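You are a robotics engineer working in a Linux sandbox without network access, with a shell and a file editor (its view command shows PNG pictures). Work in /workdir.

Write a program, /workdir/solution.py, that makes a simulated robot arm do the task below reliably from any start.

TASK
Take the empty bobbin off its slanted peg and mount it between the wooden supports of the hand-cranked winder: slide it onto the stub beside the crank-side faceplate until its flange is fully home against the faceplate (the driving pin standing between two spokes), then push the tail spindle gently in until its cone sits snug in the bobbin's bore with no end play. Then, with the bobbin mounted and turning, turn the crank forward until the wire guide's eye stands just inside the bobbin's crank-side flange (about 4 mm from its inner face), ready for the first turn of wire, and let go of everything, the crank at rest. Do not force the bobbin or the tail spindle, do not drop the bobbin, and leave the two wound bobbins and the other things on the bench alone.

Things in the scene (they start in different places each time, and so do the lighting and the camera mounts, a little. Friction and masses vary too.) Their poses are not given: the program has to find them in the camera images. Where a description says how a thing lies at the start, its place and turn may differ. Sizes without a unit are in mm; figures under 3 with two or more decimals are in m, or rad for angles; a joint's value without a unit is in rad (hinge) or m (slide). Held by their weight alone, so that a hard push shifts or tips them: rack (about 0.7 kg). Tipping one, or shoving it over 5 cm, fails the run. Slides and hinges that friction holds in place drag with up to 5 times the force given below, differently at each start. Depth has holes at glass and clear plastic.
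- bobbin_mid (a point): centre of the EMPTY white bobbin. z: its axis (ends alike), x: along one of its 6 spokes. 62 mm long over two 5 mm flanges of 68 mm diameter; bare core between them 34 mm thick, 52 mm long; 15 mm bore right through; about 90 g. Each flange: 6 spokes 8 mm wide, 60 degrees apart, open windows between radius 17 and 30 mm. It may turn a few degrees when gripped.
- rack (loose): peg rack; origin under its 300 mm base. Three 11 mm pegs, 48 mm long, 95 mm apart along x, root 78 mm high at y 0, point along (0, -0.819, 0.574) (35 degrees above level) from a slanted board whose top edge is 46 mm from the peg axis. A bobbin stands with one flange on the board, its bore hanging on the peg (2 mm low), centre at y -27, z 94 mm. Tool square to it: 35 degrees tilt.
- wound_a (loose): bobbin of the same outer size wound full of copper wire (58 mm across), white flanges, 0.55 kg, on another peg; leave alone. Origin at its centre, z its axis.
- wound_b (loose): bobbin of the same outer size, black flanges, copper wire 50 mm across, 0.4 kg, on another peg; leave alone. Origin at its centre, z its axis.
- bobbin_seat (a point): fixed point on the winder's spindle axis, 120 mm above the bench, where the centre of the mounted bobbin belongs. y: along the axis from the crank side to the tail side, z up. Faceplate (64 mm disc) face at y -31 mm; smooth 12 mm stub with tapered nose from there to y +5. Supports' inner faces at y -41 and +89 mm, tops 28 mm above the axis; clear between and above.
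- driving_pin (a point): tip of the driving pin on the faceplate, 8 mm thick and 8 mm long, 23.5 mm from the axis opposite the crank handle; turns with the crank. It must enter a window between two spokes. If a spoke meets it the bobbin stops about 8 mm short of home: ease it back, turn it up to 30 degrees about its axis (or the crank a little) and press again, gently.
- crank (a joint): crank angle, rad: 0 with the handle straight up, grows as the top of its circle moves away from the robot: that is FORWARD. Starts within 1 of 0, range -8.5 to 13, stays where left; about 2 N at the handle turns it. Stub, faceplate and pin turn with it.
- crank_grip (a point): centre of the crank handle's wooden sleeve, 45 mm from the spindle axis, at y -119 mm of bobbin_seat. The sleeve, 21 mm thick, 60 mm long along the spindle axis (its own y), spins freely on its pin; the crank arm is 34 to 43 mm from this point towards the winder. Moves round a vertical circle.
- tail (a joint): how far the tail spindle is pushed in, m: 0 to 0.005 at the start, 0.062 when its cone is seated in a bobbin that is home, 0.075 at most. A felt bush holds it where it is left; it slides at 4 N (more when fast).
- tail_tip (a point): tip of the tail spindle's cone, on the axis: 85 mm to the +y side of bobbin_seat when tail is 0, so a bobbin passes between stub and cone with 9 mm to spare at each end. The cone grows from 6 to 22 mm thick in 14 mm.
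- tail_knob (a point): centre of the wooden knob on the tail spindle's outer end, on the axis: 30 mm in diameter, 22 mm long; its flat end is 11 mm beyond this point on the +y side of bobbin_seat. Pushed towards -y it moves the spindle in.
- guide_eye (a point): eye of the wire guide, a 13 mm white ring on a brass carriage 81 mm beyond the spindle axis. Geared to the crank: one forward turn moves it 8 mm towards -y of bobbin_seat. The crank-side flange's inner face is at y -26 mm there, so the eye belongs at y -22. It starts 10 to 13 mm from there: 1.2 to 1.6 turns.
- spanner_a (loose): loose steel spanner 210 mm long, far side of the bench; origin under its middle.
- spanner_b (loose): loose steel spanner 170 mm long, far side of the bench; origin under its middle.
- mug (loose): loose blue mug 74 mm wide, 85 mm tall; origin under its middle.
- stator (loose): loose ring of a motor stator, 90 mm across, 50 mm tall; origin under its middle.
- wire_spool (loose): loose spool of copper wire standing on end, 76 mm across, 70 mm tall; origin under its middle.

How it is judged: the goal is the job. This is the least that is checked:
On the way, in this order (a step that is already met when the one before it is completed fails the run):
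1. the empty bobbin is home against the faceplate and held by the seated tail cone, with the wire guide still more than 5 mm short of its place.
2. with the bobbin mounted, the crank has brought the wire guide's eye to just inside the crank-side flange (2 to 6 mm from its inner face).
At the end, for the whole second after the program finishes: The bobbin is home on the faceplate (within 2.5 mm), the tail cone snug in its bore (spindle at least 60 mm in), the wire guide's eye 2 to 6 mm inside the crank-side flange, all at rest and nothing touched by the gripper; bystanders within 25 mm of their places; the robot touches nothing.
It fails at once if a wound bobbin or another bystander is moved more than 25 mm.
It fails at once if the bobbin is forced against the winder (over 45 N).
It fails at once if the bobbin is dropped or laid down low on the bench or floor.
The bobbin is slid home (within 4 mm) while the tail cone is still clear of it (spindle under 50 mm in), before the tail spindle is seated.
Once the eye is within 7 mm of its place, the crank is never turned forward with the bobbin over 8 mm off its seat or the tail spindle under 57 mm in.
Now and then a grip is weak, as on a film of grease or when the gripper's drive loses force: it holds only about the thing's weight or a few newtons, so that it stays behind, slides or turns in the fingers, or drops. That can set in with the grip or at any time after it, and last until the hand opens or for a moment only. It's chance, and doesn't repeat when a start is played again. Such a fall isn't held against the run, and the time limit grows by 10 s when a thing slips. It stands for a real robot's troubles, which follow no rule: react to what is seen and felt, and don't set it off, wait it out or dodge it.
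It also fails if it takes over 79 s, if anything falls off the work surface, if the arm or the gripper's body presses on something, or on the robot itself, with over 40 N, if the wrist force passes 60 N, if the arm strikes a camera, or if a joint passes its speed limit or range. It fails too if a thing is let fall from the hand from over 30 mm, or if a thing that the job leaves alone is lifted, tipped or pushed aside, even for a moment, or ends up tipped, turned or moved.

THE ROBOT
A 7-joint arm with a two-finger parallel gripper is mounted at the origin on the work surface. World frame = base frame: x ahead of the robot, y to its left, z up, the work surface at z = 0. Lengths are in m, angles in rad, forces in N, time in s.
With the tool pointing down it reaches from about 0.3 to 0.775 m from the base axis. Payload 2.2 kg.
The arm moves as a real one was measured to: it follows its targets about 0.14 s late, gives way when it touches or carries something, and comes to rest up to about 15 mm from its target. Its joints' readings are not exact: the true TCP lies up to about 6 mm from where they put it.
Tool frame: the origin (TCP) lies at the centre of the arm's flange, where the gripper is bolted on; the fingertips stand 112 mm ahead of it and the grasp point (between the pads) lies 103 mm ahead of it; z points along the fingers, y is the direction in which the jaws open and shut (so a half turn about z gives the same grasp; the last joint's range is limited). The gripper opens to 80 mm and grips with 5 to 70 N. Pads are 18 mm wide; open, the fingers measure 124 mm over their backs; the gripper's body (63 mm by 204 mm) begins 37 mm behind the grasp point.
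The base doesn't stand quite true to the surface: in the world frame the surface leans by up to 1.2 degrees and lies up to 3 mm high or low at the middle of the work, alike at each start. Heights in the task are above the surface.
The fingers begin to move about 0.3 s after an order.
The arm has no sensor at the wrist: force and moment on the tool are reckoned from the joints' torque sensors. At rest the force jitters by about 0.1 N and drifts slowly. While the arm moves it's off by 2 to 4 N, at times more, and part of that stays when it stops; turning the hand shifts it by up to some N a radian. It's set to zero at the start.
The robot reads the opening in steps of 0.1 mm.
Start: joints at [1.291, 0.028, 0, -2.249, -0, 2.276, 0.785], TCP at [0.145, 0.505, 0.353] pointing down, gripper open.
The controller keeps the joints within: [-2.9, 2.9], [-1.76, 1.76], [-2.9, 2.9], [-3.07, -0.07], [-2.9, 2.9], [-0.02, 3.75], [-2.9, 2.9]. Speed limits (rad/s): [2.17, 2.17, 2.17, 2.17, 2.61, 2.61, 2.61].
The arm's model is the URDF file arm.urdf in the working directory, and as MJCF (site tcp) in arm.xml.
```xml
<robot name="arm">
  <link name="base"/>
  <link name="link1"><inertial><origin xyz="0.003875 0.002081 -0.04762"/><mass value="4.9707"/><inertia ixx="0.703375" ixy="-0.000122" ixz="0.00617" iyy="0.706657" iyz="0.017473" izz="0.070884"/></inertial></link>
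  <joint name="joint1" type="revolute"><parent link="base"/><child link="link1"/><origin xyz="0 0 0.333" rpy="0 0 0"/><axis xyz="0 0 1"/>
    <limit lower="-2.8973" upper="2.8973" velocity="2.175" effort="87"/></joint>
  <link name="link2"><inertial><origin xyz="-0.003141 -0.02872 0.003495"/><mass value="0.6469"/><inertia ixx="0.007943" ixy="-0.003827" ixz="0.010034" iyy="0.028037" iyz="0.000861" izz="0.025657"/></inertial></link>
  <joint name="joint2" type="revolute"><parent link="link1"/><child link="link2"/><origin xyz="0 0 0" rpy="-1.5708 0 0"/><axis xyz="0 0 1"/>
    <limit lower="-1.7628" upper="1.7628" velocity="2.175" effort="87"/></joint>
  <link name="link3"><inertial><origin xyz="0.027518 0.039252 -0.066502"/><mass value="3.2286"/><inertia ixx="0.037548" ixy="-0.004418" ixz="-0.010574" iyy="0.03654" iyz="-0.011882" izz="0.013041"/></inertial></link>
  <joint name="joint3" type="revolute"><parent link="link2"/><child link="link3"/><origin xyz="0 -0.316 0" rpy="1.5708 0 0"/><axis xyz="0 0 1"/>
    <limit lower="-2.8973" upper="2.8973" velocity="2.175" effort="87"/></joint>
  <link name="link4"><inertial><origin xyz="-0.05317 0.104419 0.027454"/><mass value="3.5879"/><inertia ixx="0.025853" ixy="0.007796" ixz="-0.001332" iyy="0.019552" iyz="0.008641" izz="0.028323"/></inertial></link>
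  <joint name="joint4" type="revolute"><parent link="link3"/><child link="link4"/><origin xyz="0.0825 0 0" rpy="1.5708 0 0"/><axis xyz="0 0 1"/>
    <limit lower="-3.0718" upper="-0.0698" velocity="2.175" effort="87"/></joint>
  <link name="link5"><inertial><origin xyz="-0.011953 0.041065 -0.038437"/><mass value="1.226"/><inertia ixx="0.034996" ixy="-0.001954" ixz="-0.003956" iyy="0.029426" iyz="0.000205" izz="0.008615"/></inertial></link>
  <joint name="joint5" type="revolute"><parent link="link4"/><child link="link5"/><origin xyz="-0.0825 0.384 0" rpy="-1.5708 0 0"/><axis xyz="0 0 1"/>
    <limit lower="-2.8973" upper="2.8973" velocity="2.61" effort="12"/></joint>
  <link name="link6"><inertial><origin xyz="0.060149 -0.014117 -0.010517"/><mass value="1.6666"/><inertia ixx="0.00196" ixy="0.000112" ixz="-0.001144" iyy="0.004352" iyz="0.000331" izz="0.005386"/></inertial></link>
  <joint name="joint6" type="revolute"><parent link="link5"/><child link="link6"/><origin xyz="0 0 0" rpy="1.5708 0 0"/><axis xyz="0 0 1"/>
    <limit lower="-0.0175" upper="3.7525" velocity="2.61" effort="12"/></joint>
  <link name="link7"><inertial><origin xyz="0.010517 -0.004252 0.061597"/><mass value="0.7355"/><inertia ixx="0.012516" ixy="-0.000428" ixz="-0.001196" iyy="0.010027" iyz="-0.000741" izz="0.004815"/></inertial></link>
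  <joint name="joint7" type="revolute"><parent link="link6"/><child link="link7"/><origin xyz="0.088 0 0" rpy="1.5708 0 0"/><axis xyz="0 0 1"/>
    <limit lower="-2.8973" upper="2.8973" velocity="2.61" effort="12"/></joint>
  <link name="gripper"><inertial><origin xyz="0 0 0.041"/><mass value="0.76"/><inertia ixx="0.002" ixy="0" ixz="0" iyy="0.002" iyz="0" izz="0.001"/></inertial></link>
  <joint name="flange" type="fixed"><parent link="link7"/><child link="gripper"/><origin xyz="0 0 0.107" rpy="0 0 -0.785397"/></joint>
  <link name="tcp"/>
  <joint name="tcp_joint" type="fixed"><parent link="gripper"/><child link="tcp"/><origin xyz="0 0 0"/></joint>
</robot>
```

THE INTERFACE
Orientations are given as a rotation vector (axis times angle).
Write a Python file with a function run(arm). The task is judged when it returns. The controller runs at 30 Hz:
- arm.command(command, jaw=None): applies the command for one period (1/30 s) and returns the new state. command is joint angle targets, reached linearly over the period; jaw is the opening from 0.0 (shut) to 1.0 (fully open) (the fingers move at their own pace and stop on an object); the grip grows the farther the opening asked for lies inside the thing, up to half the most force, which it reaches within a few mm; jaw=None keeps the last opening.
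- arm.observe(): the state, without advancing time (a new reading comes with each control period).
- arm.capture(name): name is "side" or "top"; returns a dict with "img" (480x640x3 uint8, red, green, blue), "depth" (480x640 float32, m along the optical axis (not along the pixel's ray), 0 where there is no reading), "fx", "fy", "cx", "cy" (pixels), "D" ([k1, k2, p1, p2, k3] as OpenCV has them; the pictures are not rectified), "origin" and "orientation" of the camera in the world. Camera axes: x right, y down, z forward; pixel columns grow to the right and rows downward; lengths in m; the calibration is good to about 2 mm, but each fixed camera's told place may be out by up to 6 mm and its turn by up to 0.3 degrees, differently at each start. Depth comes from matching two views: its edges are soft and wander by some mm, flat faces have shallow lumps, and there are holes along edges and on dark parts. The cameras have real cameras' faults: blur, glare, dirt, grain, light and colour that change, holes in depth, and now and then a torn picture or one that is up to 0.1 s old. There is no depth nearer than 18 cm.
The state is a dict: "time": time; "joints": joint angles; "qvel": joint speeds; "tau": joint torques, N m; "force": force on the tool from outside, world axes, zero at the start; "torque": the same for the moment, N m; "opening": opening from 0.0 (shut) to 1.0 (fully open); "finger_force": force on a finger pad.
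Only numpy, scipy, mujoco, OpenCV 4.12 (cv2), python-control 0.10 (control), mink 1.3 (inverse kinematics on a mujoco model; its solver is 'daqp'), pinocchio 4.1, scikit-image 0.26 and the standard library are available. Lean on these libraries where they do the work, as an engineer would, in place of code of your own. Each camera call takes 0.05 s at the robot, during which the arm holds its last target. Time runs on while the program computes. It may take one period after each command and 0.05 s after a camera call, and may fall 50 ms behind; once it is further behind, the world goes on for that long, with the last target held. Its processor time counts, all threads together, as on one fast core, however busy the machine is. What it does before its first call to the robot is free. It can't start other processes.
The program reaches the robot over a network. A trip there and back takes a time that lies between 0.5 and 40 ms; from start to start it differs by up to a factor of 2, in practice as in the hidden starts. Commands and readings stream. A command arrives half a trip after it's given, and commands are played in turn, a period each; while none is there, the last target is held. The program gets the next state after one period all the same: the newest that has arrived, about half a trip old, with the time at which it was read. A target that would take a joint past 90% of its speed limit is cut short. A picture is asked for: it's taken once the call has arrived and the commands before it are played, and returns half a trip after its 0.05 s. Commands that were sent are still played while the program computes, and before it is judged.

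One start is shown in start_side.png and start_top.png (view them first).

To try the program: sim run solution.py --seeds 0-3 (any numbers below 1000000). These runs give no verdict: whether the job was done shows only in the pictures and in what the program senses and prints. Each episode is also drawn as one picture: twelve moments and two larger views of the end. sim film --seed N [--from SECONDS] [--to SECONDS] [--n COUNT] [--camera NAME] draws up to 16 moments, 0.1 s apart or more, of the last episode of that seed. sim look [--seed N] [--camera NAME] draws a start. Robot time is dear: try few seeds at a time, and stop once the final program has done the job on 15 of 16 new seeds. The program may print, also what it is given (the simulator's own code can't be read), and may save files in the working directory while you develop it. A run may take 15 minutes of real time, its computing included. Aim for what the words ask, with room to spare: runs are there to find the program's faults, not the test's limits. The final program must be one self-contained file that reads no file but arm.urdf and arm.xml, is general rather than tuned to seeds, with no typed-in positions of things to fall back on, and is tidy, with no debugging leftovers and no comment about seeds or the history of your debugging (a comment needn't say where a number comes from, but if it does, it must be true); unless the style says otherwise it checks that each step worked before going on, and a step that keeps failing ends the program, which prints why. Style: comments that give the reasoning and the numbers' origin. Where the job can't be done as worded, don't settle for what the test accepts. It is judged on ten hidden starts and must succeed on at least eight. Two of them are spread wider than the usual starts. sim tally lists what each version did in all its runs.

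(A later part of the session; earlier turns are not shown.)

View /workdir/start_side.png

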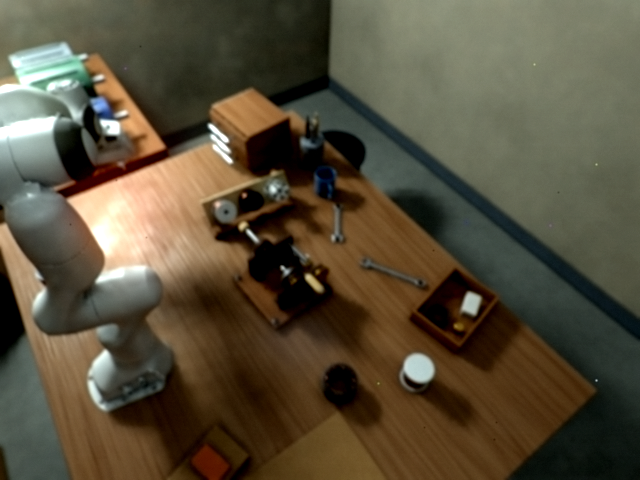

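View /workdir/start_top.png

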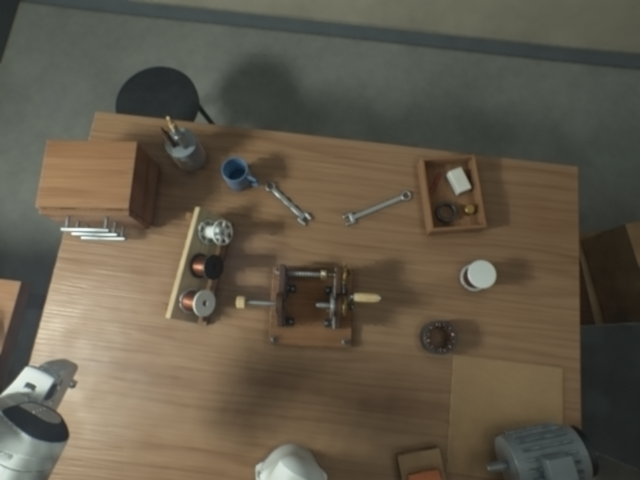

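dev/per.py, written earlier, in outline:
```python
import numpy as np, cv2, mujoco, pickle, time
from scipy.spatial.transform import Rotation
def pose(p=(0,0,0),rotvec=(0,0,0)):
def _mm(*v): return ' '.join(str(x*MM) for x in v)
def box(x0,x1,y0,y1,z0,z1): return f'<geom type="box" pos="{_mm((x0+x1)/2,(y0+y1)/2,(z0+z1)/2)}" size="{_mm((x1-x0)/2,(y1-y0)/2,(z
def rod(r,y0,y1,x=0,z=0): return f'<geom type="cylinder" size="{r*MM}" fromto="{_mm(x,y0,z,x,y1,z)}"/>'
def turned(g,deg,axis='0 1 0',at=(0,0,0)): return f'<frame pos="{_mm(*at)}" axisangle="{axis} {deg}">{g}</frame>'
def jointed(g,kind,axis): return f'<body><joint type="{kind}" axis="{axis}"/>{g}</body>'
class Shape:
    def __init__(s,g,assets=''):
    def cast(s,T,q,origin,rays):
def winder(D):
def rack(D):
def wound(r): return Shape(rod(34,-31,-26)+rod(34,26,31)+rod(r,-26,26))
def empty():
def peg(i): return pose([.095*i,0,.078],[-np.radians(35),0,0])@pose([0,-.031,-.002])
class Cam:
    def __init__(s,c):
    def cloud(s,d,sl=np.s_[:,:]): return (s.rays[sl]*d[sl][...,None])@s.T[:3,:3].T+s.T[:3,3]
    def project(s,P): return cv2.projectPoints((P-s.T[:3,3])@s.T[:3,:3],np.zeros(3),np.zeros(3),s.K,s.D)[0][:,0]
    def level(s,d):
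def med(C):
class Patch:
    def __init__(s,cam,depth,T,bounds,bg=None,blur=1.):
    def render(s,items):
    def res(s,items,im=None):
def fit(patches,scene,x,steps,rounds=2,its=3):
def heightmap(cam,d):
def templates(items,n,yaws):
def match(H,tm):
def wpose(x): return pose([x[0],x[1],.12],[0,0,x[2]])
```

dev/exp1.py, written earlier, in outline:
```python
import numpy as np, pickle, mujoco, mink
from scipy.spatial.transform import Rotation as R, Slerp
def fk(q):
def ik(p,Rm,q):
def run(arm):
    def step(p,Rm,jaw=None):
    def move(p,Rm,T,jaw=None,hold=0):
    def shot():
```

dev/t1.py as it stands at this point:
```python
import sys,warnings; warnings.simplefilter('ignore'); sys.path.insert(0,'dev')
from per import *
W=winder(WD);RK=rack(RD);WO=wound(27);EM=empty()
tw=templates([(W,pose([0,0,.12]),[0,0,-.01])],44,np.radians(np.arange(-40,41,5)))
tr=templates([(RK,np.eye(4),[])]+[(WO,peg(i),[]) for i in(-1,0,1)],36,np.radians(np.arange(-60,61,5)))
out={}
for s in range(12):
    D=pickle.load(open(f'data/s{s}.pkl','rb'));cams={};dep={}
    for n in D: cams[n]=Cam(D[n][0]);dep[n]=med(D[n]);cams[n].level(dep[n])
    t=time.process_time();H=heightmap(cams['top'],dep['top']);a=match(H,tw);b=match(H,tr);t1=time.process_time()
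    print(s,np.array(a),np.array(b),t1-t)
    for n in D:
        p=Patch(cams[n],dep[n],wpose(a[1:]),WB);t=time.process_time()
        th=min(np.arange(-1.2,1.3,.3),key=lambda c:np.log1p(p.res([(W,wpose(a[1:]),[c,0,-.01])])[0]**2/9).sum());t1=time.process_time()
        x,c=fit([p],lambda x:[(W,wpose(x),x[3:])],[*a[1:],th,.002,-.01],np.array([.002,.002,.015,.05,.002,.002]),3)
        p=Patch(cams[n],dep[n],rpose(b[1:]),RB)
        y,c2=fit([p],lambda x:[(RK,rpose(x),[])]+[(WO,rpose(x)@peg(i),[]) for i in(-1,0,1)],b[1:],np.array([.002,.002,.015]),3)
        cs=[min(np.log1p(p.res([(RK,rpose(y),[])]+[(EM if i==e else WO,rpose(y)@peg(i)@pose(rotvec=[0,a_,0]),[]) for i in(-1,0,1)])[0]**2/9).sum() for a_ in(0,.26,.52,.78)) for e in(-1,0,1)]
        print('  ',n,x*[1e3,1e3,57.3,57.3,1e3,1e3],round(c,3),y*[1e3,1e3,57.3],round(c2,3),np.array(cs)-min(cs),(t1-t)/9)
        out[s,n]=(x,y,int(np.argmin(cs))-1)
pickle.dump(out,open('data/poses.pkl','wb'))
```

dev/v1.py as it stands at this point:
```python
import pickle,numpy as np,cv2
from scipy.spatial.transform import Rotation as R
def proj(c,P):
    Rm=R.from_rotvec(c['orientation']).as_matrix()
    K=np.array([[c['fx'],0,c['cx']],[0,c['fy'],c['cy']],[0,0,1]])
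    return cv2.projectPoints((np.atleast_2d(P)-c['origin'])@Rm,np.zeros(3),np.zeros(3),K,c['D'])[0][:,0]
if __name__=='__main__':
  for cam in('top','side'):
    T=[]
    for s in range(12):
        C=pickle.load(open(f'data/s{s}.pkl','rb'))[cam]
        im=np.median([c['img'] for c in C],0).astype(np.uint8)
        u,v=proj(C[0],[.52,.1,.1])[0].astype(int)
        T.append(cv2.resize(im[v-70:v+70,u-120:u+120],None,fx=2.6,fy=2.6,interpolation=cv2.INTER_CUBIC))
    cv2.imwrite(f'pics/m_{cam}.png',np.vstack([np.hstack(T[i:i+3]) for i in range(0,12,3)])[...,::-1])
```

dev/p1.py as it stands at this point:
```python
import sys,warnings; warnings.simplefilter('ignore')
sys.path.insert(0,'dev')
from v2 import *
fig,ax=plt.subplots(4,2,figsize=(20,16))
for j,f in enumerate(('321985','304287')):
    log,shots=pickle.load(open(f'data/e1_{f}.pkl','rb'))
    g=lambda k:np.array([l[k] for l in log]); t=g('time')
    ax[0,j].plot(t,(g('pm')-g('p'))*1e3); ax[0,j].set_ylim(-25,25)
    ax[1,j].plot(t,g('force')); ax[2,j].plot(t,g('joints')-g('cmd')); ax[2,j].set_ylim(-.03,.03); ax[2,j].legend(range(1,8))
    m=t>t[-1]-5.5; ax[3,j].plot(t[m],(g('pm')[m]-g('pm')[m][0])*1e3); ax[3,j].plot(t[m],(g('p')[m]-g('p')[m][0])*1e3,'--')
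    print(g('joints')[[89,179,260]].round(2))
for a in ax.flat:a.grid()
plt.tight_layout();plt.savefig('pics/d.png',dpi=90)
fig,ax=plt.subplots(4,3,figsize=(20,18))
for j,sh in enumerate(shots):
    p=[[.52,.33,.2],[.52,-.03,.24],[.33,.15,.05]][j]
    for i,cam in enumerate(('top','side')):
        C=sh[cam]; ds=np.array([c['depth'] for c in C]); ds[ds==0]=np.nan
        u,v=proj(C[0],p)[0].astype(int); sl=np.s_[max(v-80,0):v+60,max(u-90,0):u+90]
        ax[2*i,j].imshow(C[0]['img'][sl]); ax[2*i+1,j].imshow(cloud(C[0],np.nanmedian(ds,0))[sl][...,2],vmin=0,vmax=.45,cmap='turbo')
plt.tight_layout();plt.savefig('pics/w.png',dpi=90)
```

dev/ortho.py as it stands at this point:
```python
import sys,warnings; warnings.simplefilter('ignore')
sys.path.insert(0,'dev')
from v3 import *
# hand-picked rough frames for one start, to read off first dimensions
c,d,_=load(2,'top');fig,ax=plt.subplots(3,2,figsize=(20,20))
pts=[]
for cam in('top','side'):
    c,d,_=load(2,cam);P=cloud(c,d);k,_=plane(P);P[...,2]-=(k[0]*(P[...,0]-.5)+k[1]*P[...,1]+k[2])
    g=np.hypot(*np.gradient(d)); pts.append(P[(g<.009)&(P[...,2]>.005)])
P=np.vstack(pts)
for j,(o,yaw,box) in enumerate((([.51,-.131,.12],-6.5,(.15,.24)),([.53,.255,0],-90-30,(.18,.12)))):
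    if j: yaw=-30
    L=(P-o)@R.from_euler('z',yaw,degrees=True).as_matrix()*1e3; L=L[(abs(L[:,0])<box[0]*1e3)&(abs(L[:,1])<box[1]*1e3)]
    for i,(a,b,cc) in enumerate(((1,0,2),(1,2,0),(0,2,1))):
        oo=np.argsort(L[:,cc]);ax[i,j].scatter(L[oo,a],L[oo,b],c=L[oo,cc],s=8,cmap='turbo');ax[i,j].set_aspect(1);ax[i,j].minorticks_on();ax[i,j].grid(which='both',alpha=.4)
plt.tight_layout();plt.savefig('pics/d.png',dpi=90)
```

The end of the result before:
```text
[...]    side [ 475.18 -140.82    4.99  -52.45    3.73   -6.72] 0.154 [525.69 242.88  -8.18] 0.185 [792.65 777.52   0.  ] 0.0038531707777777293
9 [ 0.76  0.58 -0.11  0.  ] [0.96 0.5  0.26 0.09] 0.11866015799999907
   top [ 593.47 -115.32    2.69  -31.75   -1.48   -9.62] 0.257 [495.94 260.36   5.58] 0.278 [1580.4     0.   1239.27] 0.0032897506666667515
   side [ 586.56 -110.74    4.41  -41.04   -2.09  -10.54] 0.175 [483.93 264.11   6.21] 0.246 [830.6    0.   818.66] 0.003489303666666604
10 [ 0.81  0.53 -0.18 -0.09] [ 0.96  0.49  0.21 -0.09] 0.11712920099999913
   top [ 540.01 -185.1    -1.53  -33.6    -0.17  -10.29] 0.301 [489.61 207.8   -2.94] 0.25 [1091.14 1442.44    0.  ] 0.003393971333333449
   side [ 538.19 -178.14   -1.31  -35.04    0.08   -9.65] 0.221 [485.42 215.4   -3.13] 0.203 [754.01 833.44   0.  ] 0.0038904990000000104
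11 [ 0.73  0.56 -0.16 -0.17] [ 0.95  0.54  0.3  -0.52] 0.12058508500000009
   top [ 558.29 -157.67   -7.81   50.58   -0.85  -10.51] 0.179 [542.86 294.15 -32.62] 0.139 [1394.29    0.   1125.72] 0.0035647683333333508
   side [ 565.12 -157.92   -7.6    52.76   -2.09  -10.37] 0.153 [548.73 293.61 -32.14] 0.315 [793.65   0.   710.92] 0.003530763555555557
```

```bash
cd /workdir; cat > dev/t2.py <<'E'
import sys,warnings; warnings.simplefilter('ignore'); sys.path.insert(0,'dev')
from per import *
import matplotlib; matplotlib.use('Agg'); import matplotlib.pyplot as plt
which=sys.argv[1]
poses=pickle.load(open('data/poses.pkl','rb'));P={};X={};E={}
WO=wound(27);EM=empty()
for s in range(12):
    D=pickle.load(open(f'data/s{s}.pkl','rb'))
    for n in D:
        c=Cam(D[n][0]);d=med(D[n]);c.level(d);x,y,e=poses[s,n];E[s,n]=e
        if which=='w': X[s,n]=x;P[s,n]=Patch(c,d,wpose(x),WB)
        else: X[s,n]=np.r_[y,0.];P[s,n]=Patch(c,d,rpose(y),RB)
if which=='w':
    D=dict(WD);build=winder;st=np.array([.002,.002,.015,.05,.002,.002]);sc=lambda S,k,x:[(S,wpose(x),x[3:])]
    fixed=['ex']
else:
    D=dict(RD);build=rack;st=np.array([.002,.002,.015,.1]);fixed=[]
    sc=lambda S,k,x:[(S,rpose(x),[])]+[(EM if i==E[k] else WO,rpose(x)@peg(i)@pose(rotvec=[0,x[3],0]),[]) for i in(-1,0,1)]
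    S=build(D)
    for k in P: X[k][3]=min(np.arange(0,1.04,.13),key=lambda a:np.log1p(P[k].res(sc(S,k,np.r_[X[k][:3],a]))[0]**2/9).sum())
keys=[k for k in D if k not in fixed];blur=1.
for it in range(7):
    S=build(D);cs=[]
    for k in P: P[k].blur=blur;X[k],c=fit([P[k]],lambda x:sc(S,k,x),X[k],st,2);cs.append(c)
    print(it,np.mean(cs),blur)
    ren=lambda S:np.concatenate([P[k].render(sc(S,k,X[k])).ravel() for k in P])
    J=[(ren(build({**D,n:D[n]+1.5}))-ren(build({**D,n:D[n]-1.5})))/3 for n in keys]
    r0=ren(S)
    for p in P.values():p.blur=blur+.1
    J.append(ren(S)-r0)
    for p in P.values():p.blur=blur
    J=np.array(J).T
    for j in range(2):
        rs=[P[k].res(sc(build(D),k,X[k])) for k in P];z=np.concatenate([a.ravel() for a,_ in rs]);sg=np.concatenate([a.ravel() for _,a in rs]);w=(z!=0)/(1+(z/3)**2);A=J/sg[:,None]
        dx=np.clip(np.linalg.solve(A.T@(A*w[:,None])+20*np.eye(A.shape[1]),A.T@(w*z)),-3,3)
        for n,v in zip(keys,dx):D[n]=round(float(D[n]+v),1)
    blur+=dx[-1]*.1
print(D)
for k,c in zip(P,cs):print(k,X[k]*([1e3,1e3,57.3,57.3,1e3,1e3] if which=='w' else [1e3,1e3,57.3,57.3]),round(c,3))
S=build(D);fig,ax=plt.subplots(3,4,figsize=(20,13))
for a,k in zip(ax.flat,P): a.imshow(P[k].res(sc(S,k,X[k]))[0],vmin=-5,vmax=5,cmap='RdBu')
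plt.tight_layout();plt.savefig(f'pics/r{which}.png',dpi=90)
pickle.dump(X,open(f'data/X{which}.pkl','wb'))
E
export OMP_NUM_THREADS=1; python dev/t2.py w > /tmp/w.txt & python dev/t2.py r >/tmp/r.txt; wait; cat /tmp/w.txt /tmp/r.txt
```

View /workdir/pics/rw.png

View /workdir/pics/rr.png

```text
0 0.20120504156973618 1.0
1 0.1763686541103655 1.1053487109366045
2 0.17229870631525612 1.1238869765763264
3 0.17102293694666515 1.123786546374904
4 0.17024237635133255 1.1225686658154816
5 0.16995886475493158 1.1211884573808117
6 0.16964299123419924 1.121933328331793
{'bx0': -102.1, 'bx1': 111.4, 'by0': -92.7, 'by1': 130.7, 'bz': -100.0, 'sx0': -54.3, 'sx1': 104.3, 'sz': -19.1, 'st': 17.9, 'hw': 28.1, 'lx': 85.7, 'lz': -38.5, 'lr': 4.4, 'l2z': -56.7, 'l2x': 84.0, 'tr': 6.4, 'ky': 196.7, 'g1r': 25.6, 'g1y0': -70.0, 'g1y1': -62.4, 'g2x': 86.7, 'g2z': -38.8, 'g2r': 29.5, 'g3x': 40.5, 'g3z': -18.0, 'g3r': 18.3, 'cx0': 74.3, 'cx1': 95.4, 'cw': 6.9, 'cz0': -67.6, 'cz1': -32.8, 'ex': 81, 'ez': -7.3, 'aw': 3.9, 'hr': 10.2, 'hy0': -149.0, 'hy1': -89.0, 'hubr': 10.5, 'huby': -86.7, 'fy': -39.4}
(0, 'top') [ 514.89 -144.4    -8.03   50.16    0.54  -12.66] 0.091
(0, 'side') [ 507.52 -145.44   -7.74   49.76    1.78  -11.44] 0.097
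(1, 'top') [617.56 -92.52   7.21  -3.13   0.21 -10.95] 0.127
(1, 'side') [ 619.74 -106.37    6.86   -4.27   -0.51  -10.58] 0.255
(2, 'top') [ 513.28 -132.98   -6.59   41.75   -0.15  -12.15] 0.12
(2, 'side') [ 512.22 -129.17   -6.5    42.83    3.74  -12.7 ] 0.146
(3, 'top') [ 516.37 -153.15    1.49   26.43   -0.09   -9.18] 0.16
(3, 'side') [ 517.92 -151.04    1.16   25.46    1.44  -10.32] 0.096
(4, 'top') [515.61 -57.18  -7.    -1.     0.73  -8.83] 0.085
(4, 'side') [515.72 -57.1   -6.43  -4.7   -0.09 -10.79] 0.111
(5, 'top') [441.82 -53.67  -3.68  21.97   2.78 -13.92] 0.311
(5, 'side') [440.23 -55.2   -3.18  20.09  -3.26 -12.6 ] 0.482
(6, 'top') [534.11 -80.97  -1.49  43.12   0.53 -11.18] 0.119
(6, 'side') [537.24 -78.01  -2.2   43.11   1.23  -9.3 ] 0.153
(7, 'top') [516.35  -9.01  -4.22 -26.55   4.6  -10.75] 0.107
(7, 'side') [513.19  -4.94  -4.14 -25.34   3.94  -7.61] 0.314
(8, 'top') [ 478.43 -133.4     4.41  -50.17    3.46  -10.67] 0.089
(8, 'side') [ 475.99 -140.35    4.97  -53.12    5.82  -12.18] 0.117
(9, 'top') [ 599.45 -115.91    4.44  -44.     -0.39   -8.18] 0.146
(9, 'side') [ 587.43 -109.88    4.59  -42.18   -0.53  -10.45] 0.167
(10, 'top') [ 542.16 -185.76   -1.08  -37.74    0.01  -10.63] 0.307
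(10, 'side') [ 539.98 -177.68   -0.96  -37.87    1.91  -12.15] 0.18
(11, 'top') [ 559.37 -157.94   -7.6    46.47    0.83  -10.13] 0.158
(11, 'side') [ 566.76 -157.78   -7.24   46.19   -0.06  -11.99] 0.132
0 0.24415527450896599 1.0
1 0.20355534631536246 1.106925795948788
2 0.19625854491993092 1.1272650357392888
3 0.19441788896867987 1.1319903203086508
4 0.1933531342306031 1.132815361166669
5 0.19313088468905204 1.134082516697789
6 0.1928576986570033 1.1342558407320613
{'rb0': -45.4, 'rb1': 68.8, 'rbz': 15.6, 'bw': 149.7, 'bt': 16.7, 'blo': -45.8, 'px': 124.6, 'pw': 8.7, 'py1': 47.3, 'pz1': 47.0, 'pz0': -40.0}
(0, 'top') [635.01 266.66  -0.06  28.31] 0.146
(0, 'side') [625.7  266.52   0.47  30.16] 0.265
(1, 'top') [567.84 231.72   3.7   27.42] 0.138
(1, 'side') [571.58 217.75   3.62  26.9 ] 0.275
(2, 'top') [537.31 255.59 -30.28  33.63] 0.116
(2, 'side') [535.74 257.72 -30.24  31.  ] 0.308
(3, 'top') [405.85 386.22   2.94  28.29] 0.096
(3, 'side') [407.85 387.84   2.81  27.62] 0.24
(4, 'top') [473.95 380.65  -8.9   30.26] 0.098
(4, 'side') [470.38 381.14  -8.51  31.49] 0.352
(5, 'top') [498.76 241.43 -34.23  28.85] 0.073
(5, 'side') [496.42 240.6  -34.23  30.26] 0.393
(6, 'top') [478.7  381.07   3.29  30.66] 0.237
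(6, 'side') [484.6  383.93   3.08  27.22] 0.37
(7, 'top') [518.25 329.23  21.45  28.48] 0.132
(7, 'side') [514.52 332.19  21.46  25.98] 0.407
(8, 'top') [527.94 248.15  -8.3   31.47] 0.118
(8, 'side') [525.6  243.03  -8.34  33.8 ] 0.118
(9, 'top') [496.07 259.31   5.59  30.76] 0.114
(9, 'side') [481.93 264.2    6.36  25.04] 0.116
(10, 'top') [489.67 206.61  -3.09  30.78] 0.107
(10, 'side') [485.4  215.58  -3.17  29.97] 0.121
(11, 'top') [542.61 293.27 -32.69  31.02] 0.069
(11, 'side') [548.84 293.2  -32.23  31.06] 0.221
```

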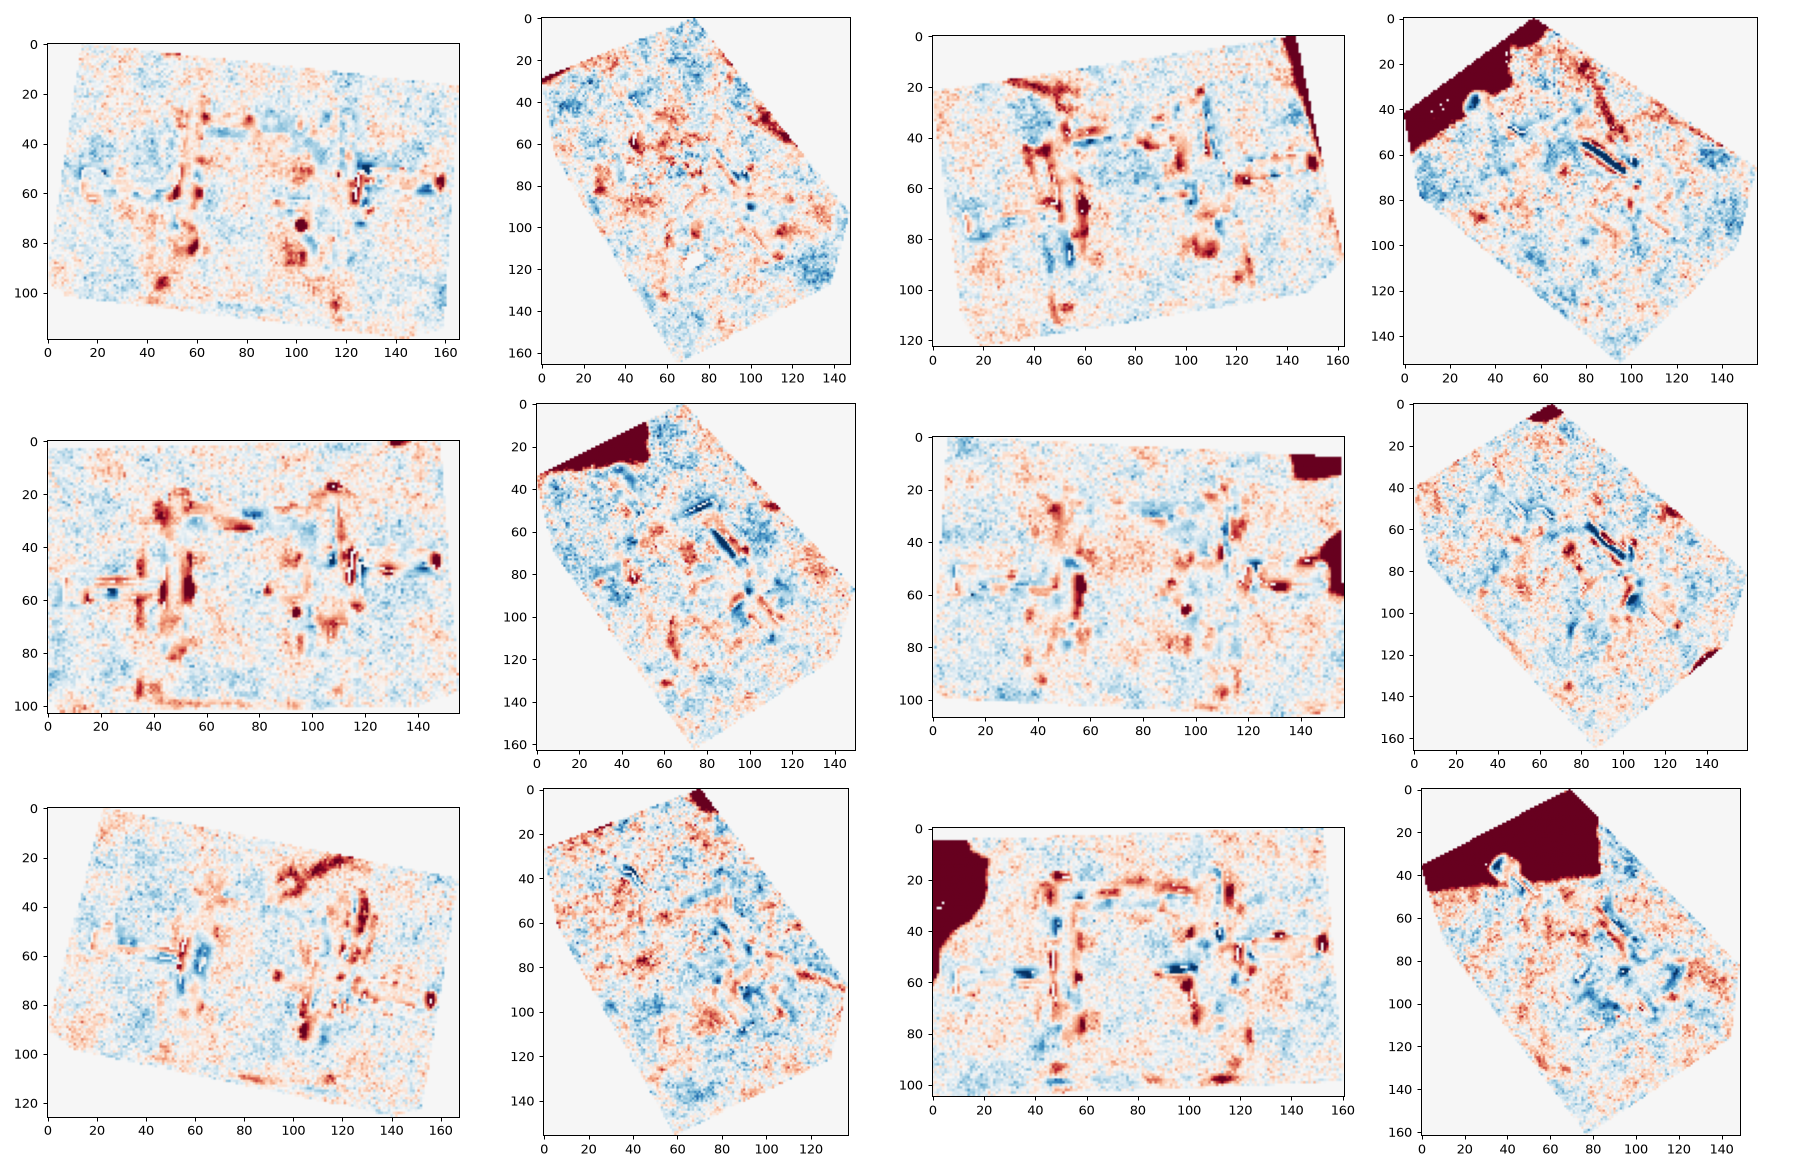

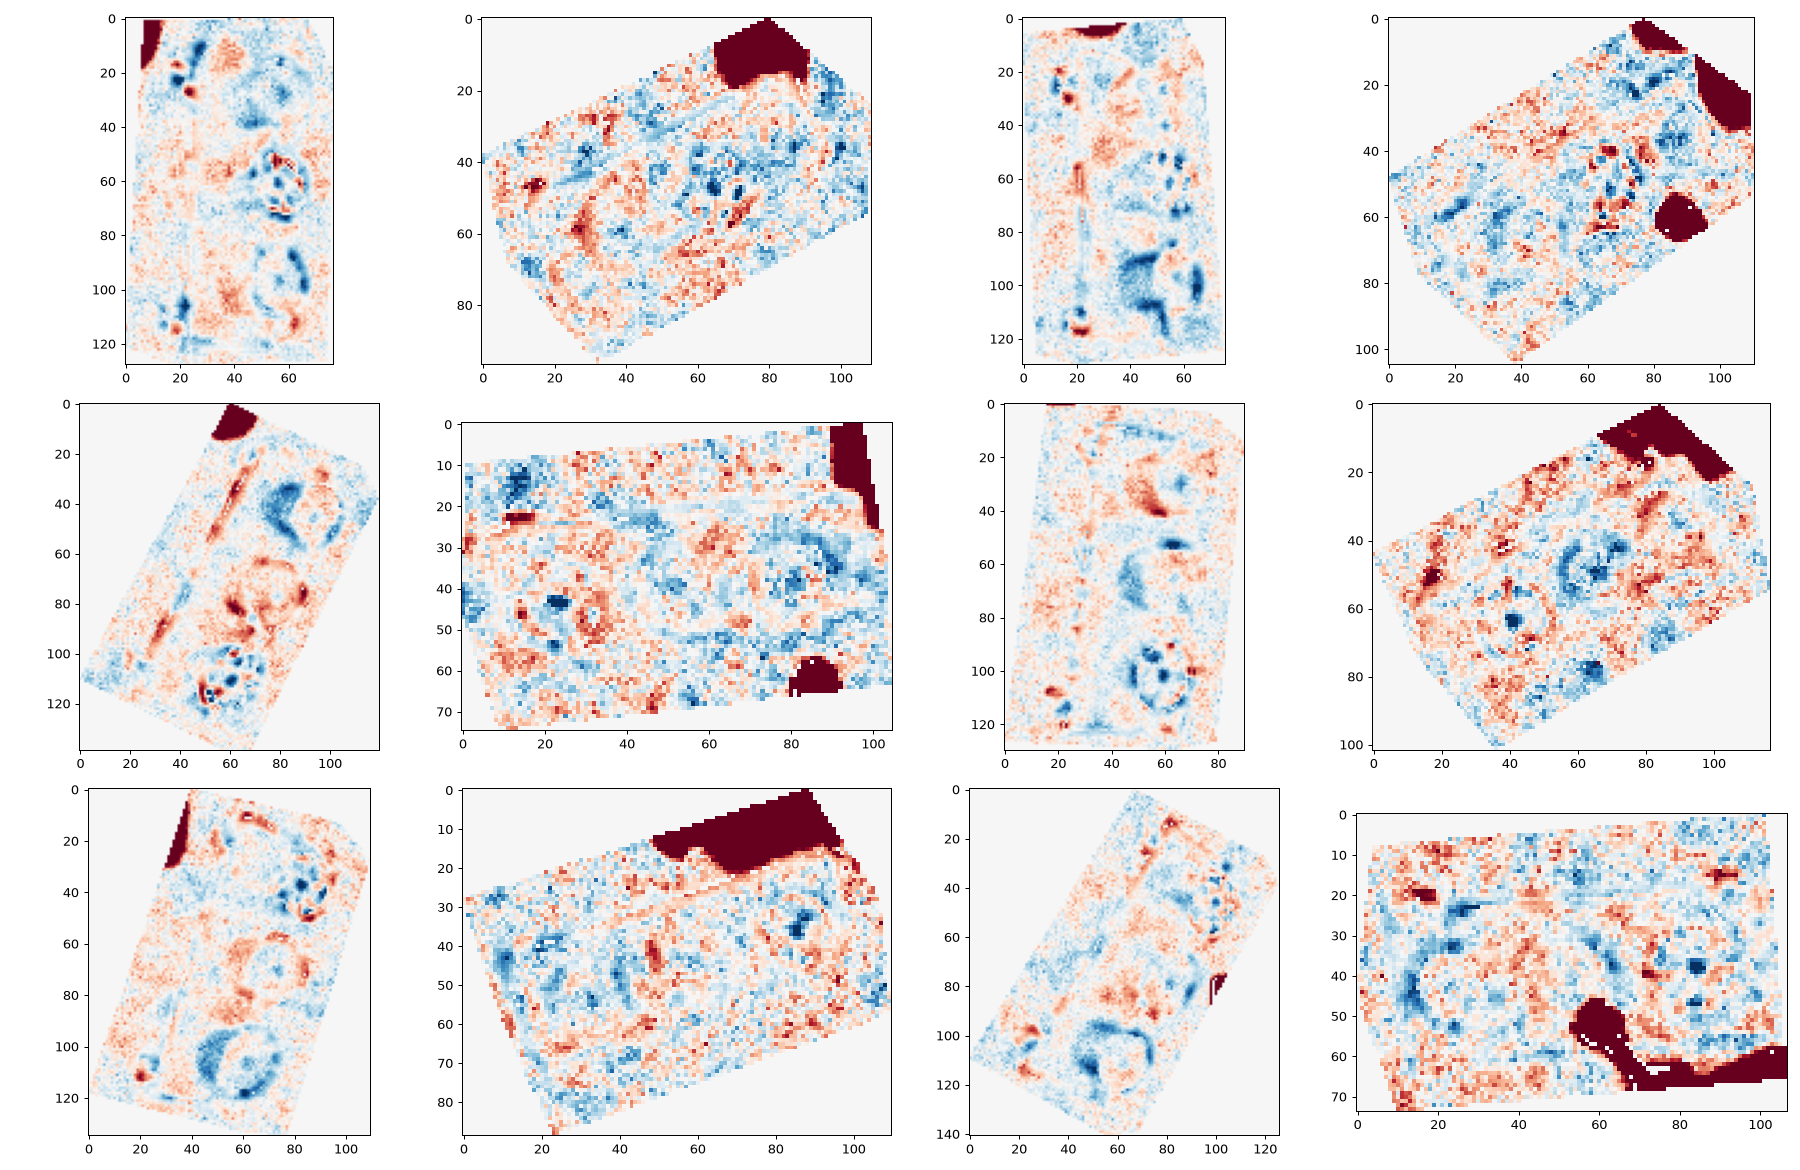

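```bash
cd /workdir; cat > dev/t3.py <<'E'
import sys,warnings; warnings.simplefilter('ignore'); sys.path.insert(0,'dev')
from per import *
from exp1 import fk
import matplotlib; matplotlib.use('Agg'); import matplotlib.pyplot as plt
fig,ax=plt.subplots(3,4,figsize=(22,14))
j=0
for f in('321985','304287'):
  log,shots=pickle.load(open(f'data/e1_{f}.pkl','rb'));sh=shots[0]
  for n in('top','side'):
    c=Cam(sh[n][0]);d=med(sh[n]);P=c.cloud(d);g=np.hypot(*np.gradient(d));P=P[g<.012]
    p,Rm=fk(sh['s']['joints']);L=((P-p)@Rm+[0,0,.103])*1e3;L=L[(abs(L[:,0])<60)&(abs(L[:,1])<120)&(L[:,2]>-60)&(L[:,2]<125)]
    for i,(a,b,cc) in enumerate(((1,2,0),(0,2,1),(1,0,2))):
        ax[i,j].scatter(L[:,a],L[:,b],c=L[:,cc],s=22 if i==0 else 6,cmap='turbo',**(dict(vmin=-40,vmax=0) if i==0 else {}));ax[i,j].set_aspect(1);ax[i,j].minorticks_on();ax[i,j].grid(which='both',alpha=.4)
    j+=1
plt.tight_layout();plt.savefig('pics/d.png',dpi=85)
X=pickle.load(open('data/Xw.pkl','rb'));rows=[]
for s in sorted(range(12),key=lambda s:X[s,'top'][3]):
    C=pickle.load(open(f'data/s{s}.pkl','rb'))['top'];c=Cam(C[0]);c.level(med(C));T=wpose(X[s,'top']);im=np.median([k['img'] for k in C],0).astype(np.uint8)
    Y,Xx=np.meshgrid(np.arange(-80,120,.2),np.arange(70,105,.2));P=np.c_[Xx.ravel(),Y.ravel(),np.full(Y.size,-22)]*MM@T[:3,:3].T+T[:3,3]
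    uv=c.project(P).reshape(*Y.shape,2).astype(np.float32);o=cv2.remap(im,uv[...,0],uv[...,1],cv2.INTER_CUBIC)
    th=X[s,'top'][3];u=int((-10.5-8*th/6.283+80)*5);o[:25,u]=o[-25:,u]=(0,255,0);o[:25,195]=o[:25,845]=(0,255,255);cv2.putText(o,'%d'%np.degrees(th),(500,30),0,1,(255,255,255));rows.append(o)
cv2.imwrite('pics/w.png',np.hstack([np.vstack(rows[:6]),np.vstack(rows[6:])])[...,::-1])
E
python dev/t3.py
```

View /workdir/pics/d.png

View /workdir/pics/w.png

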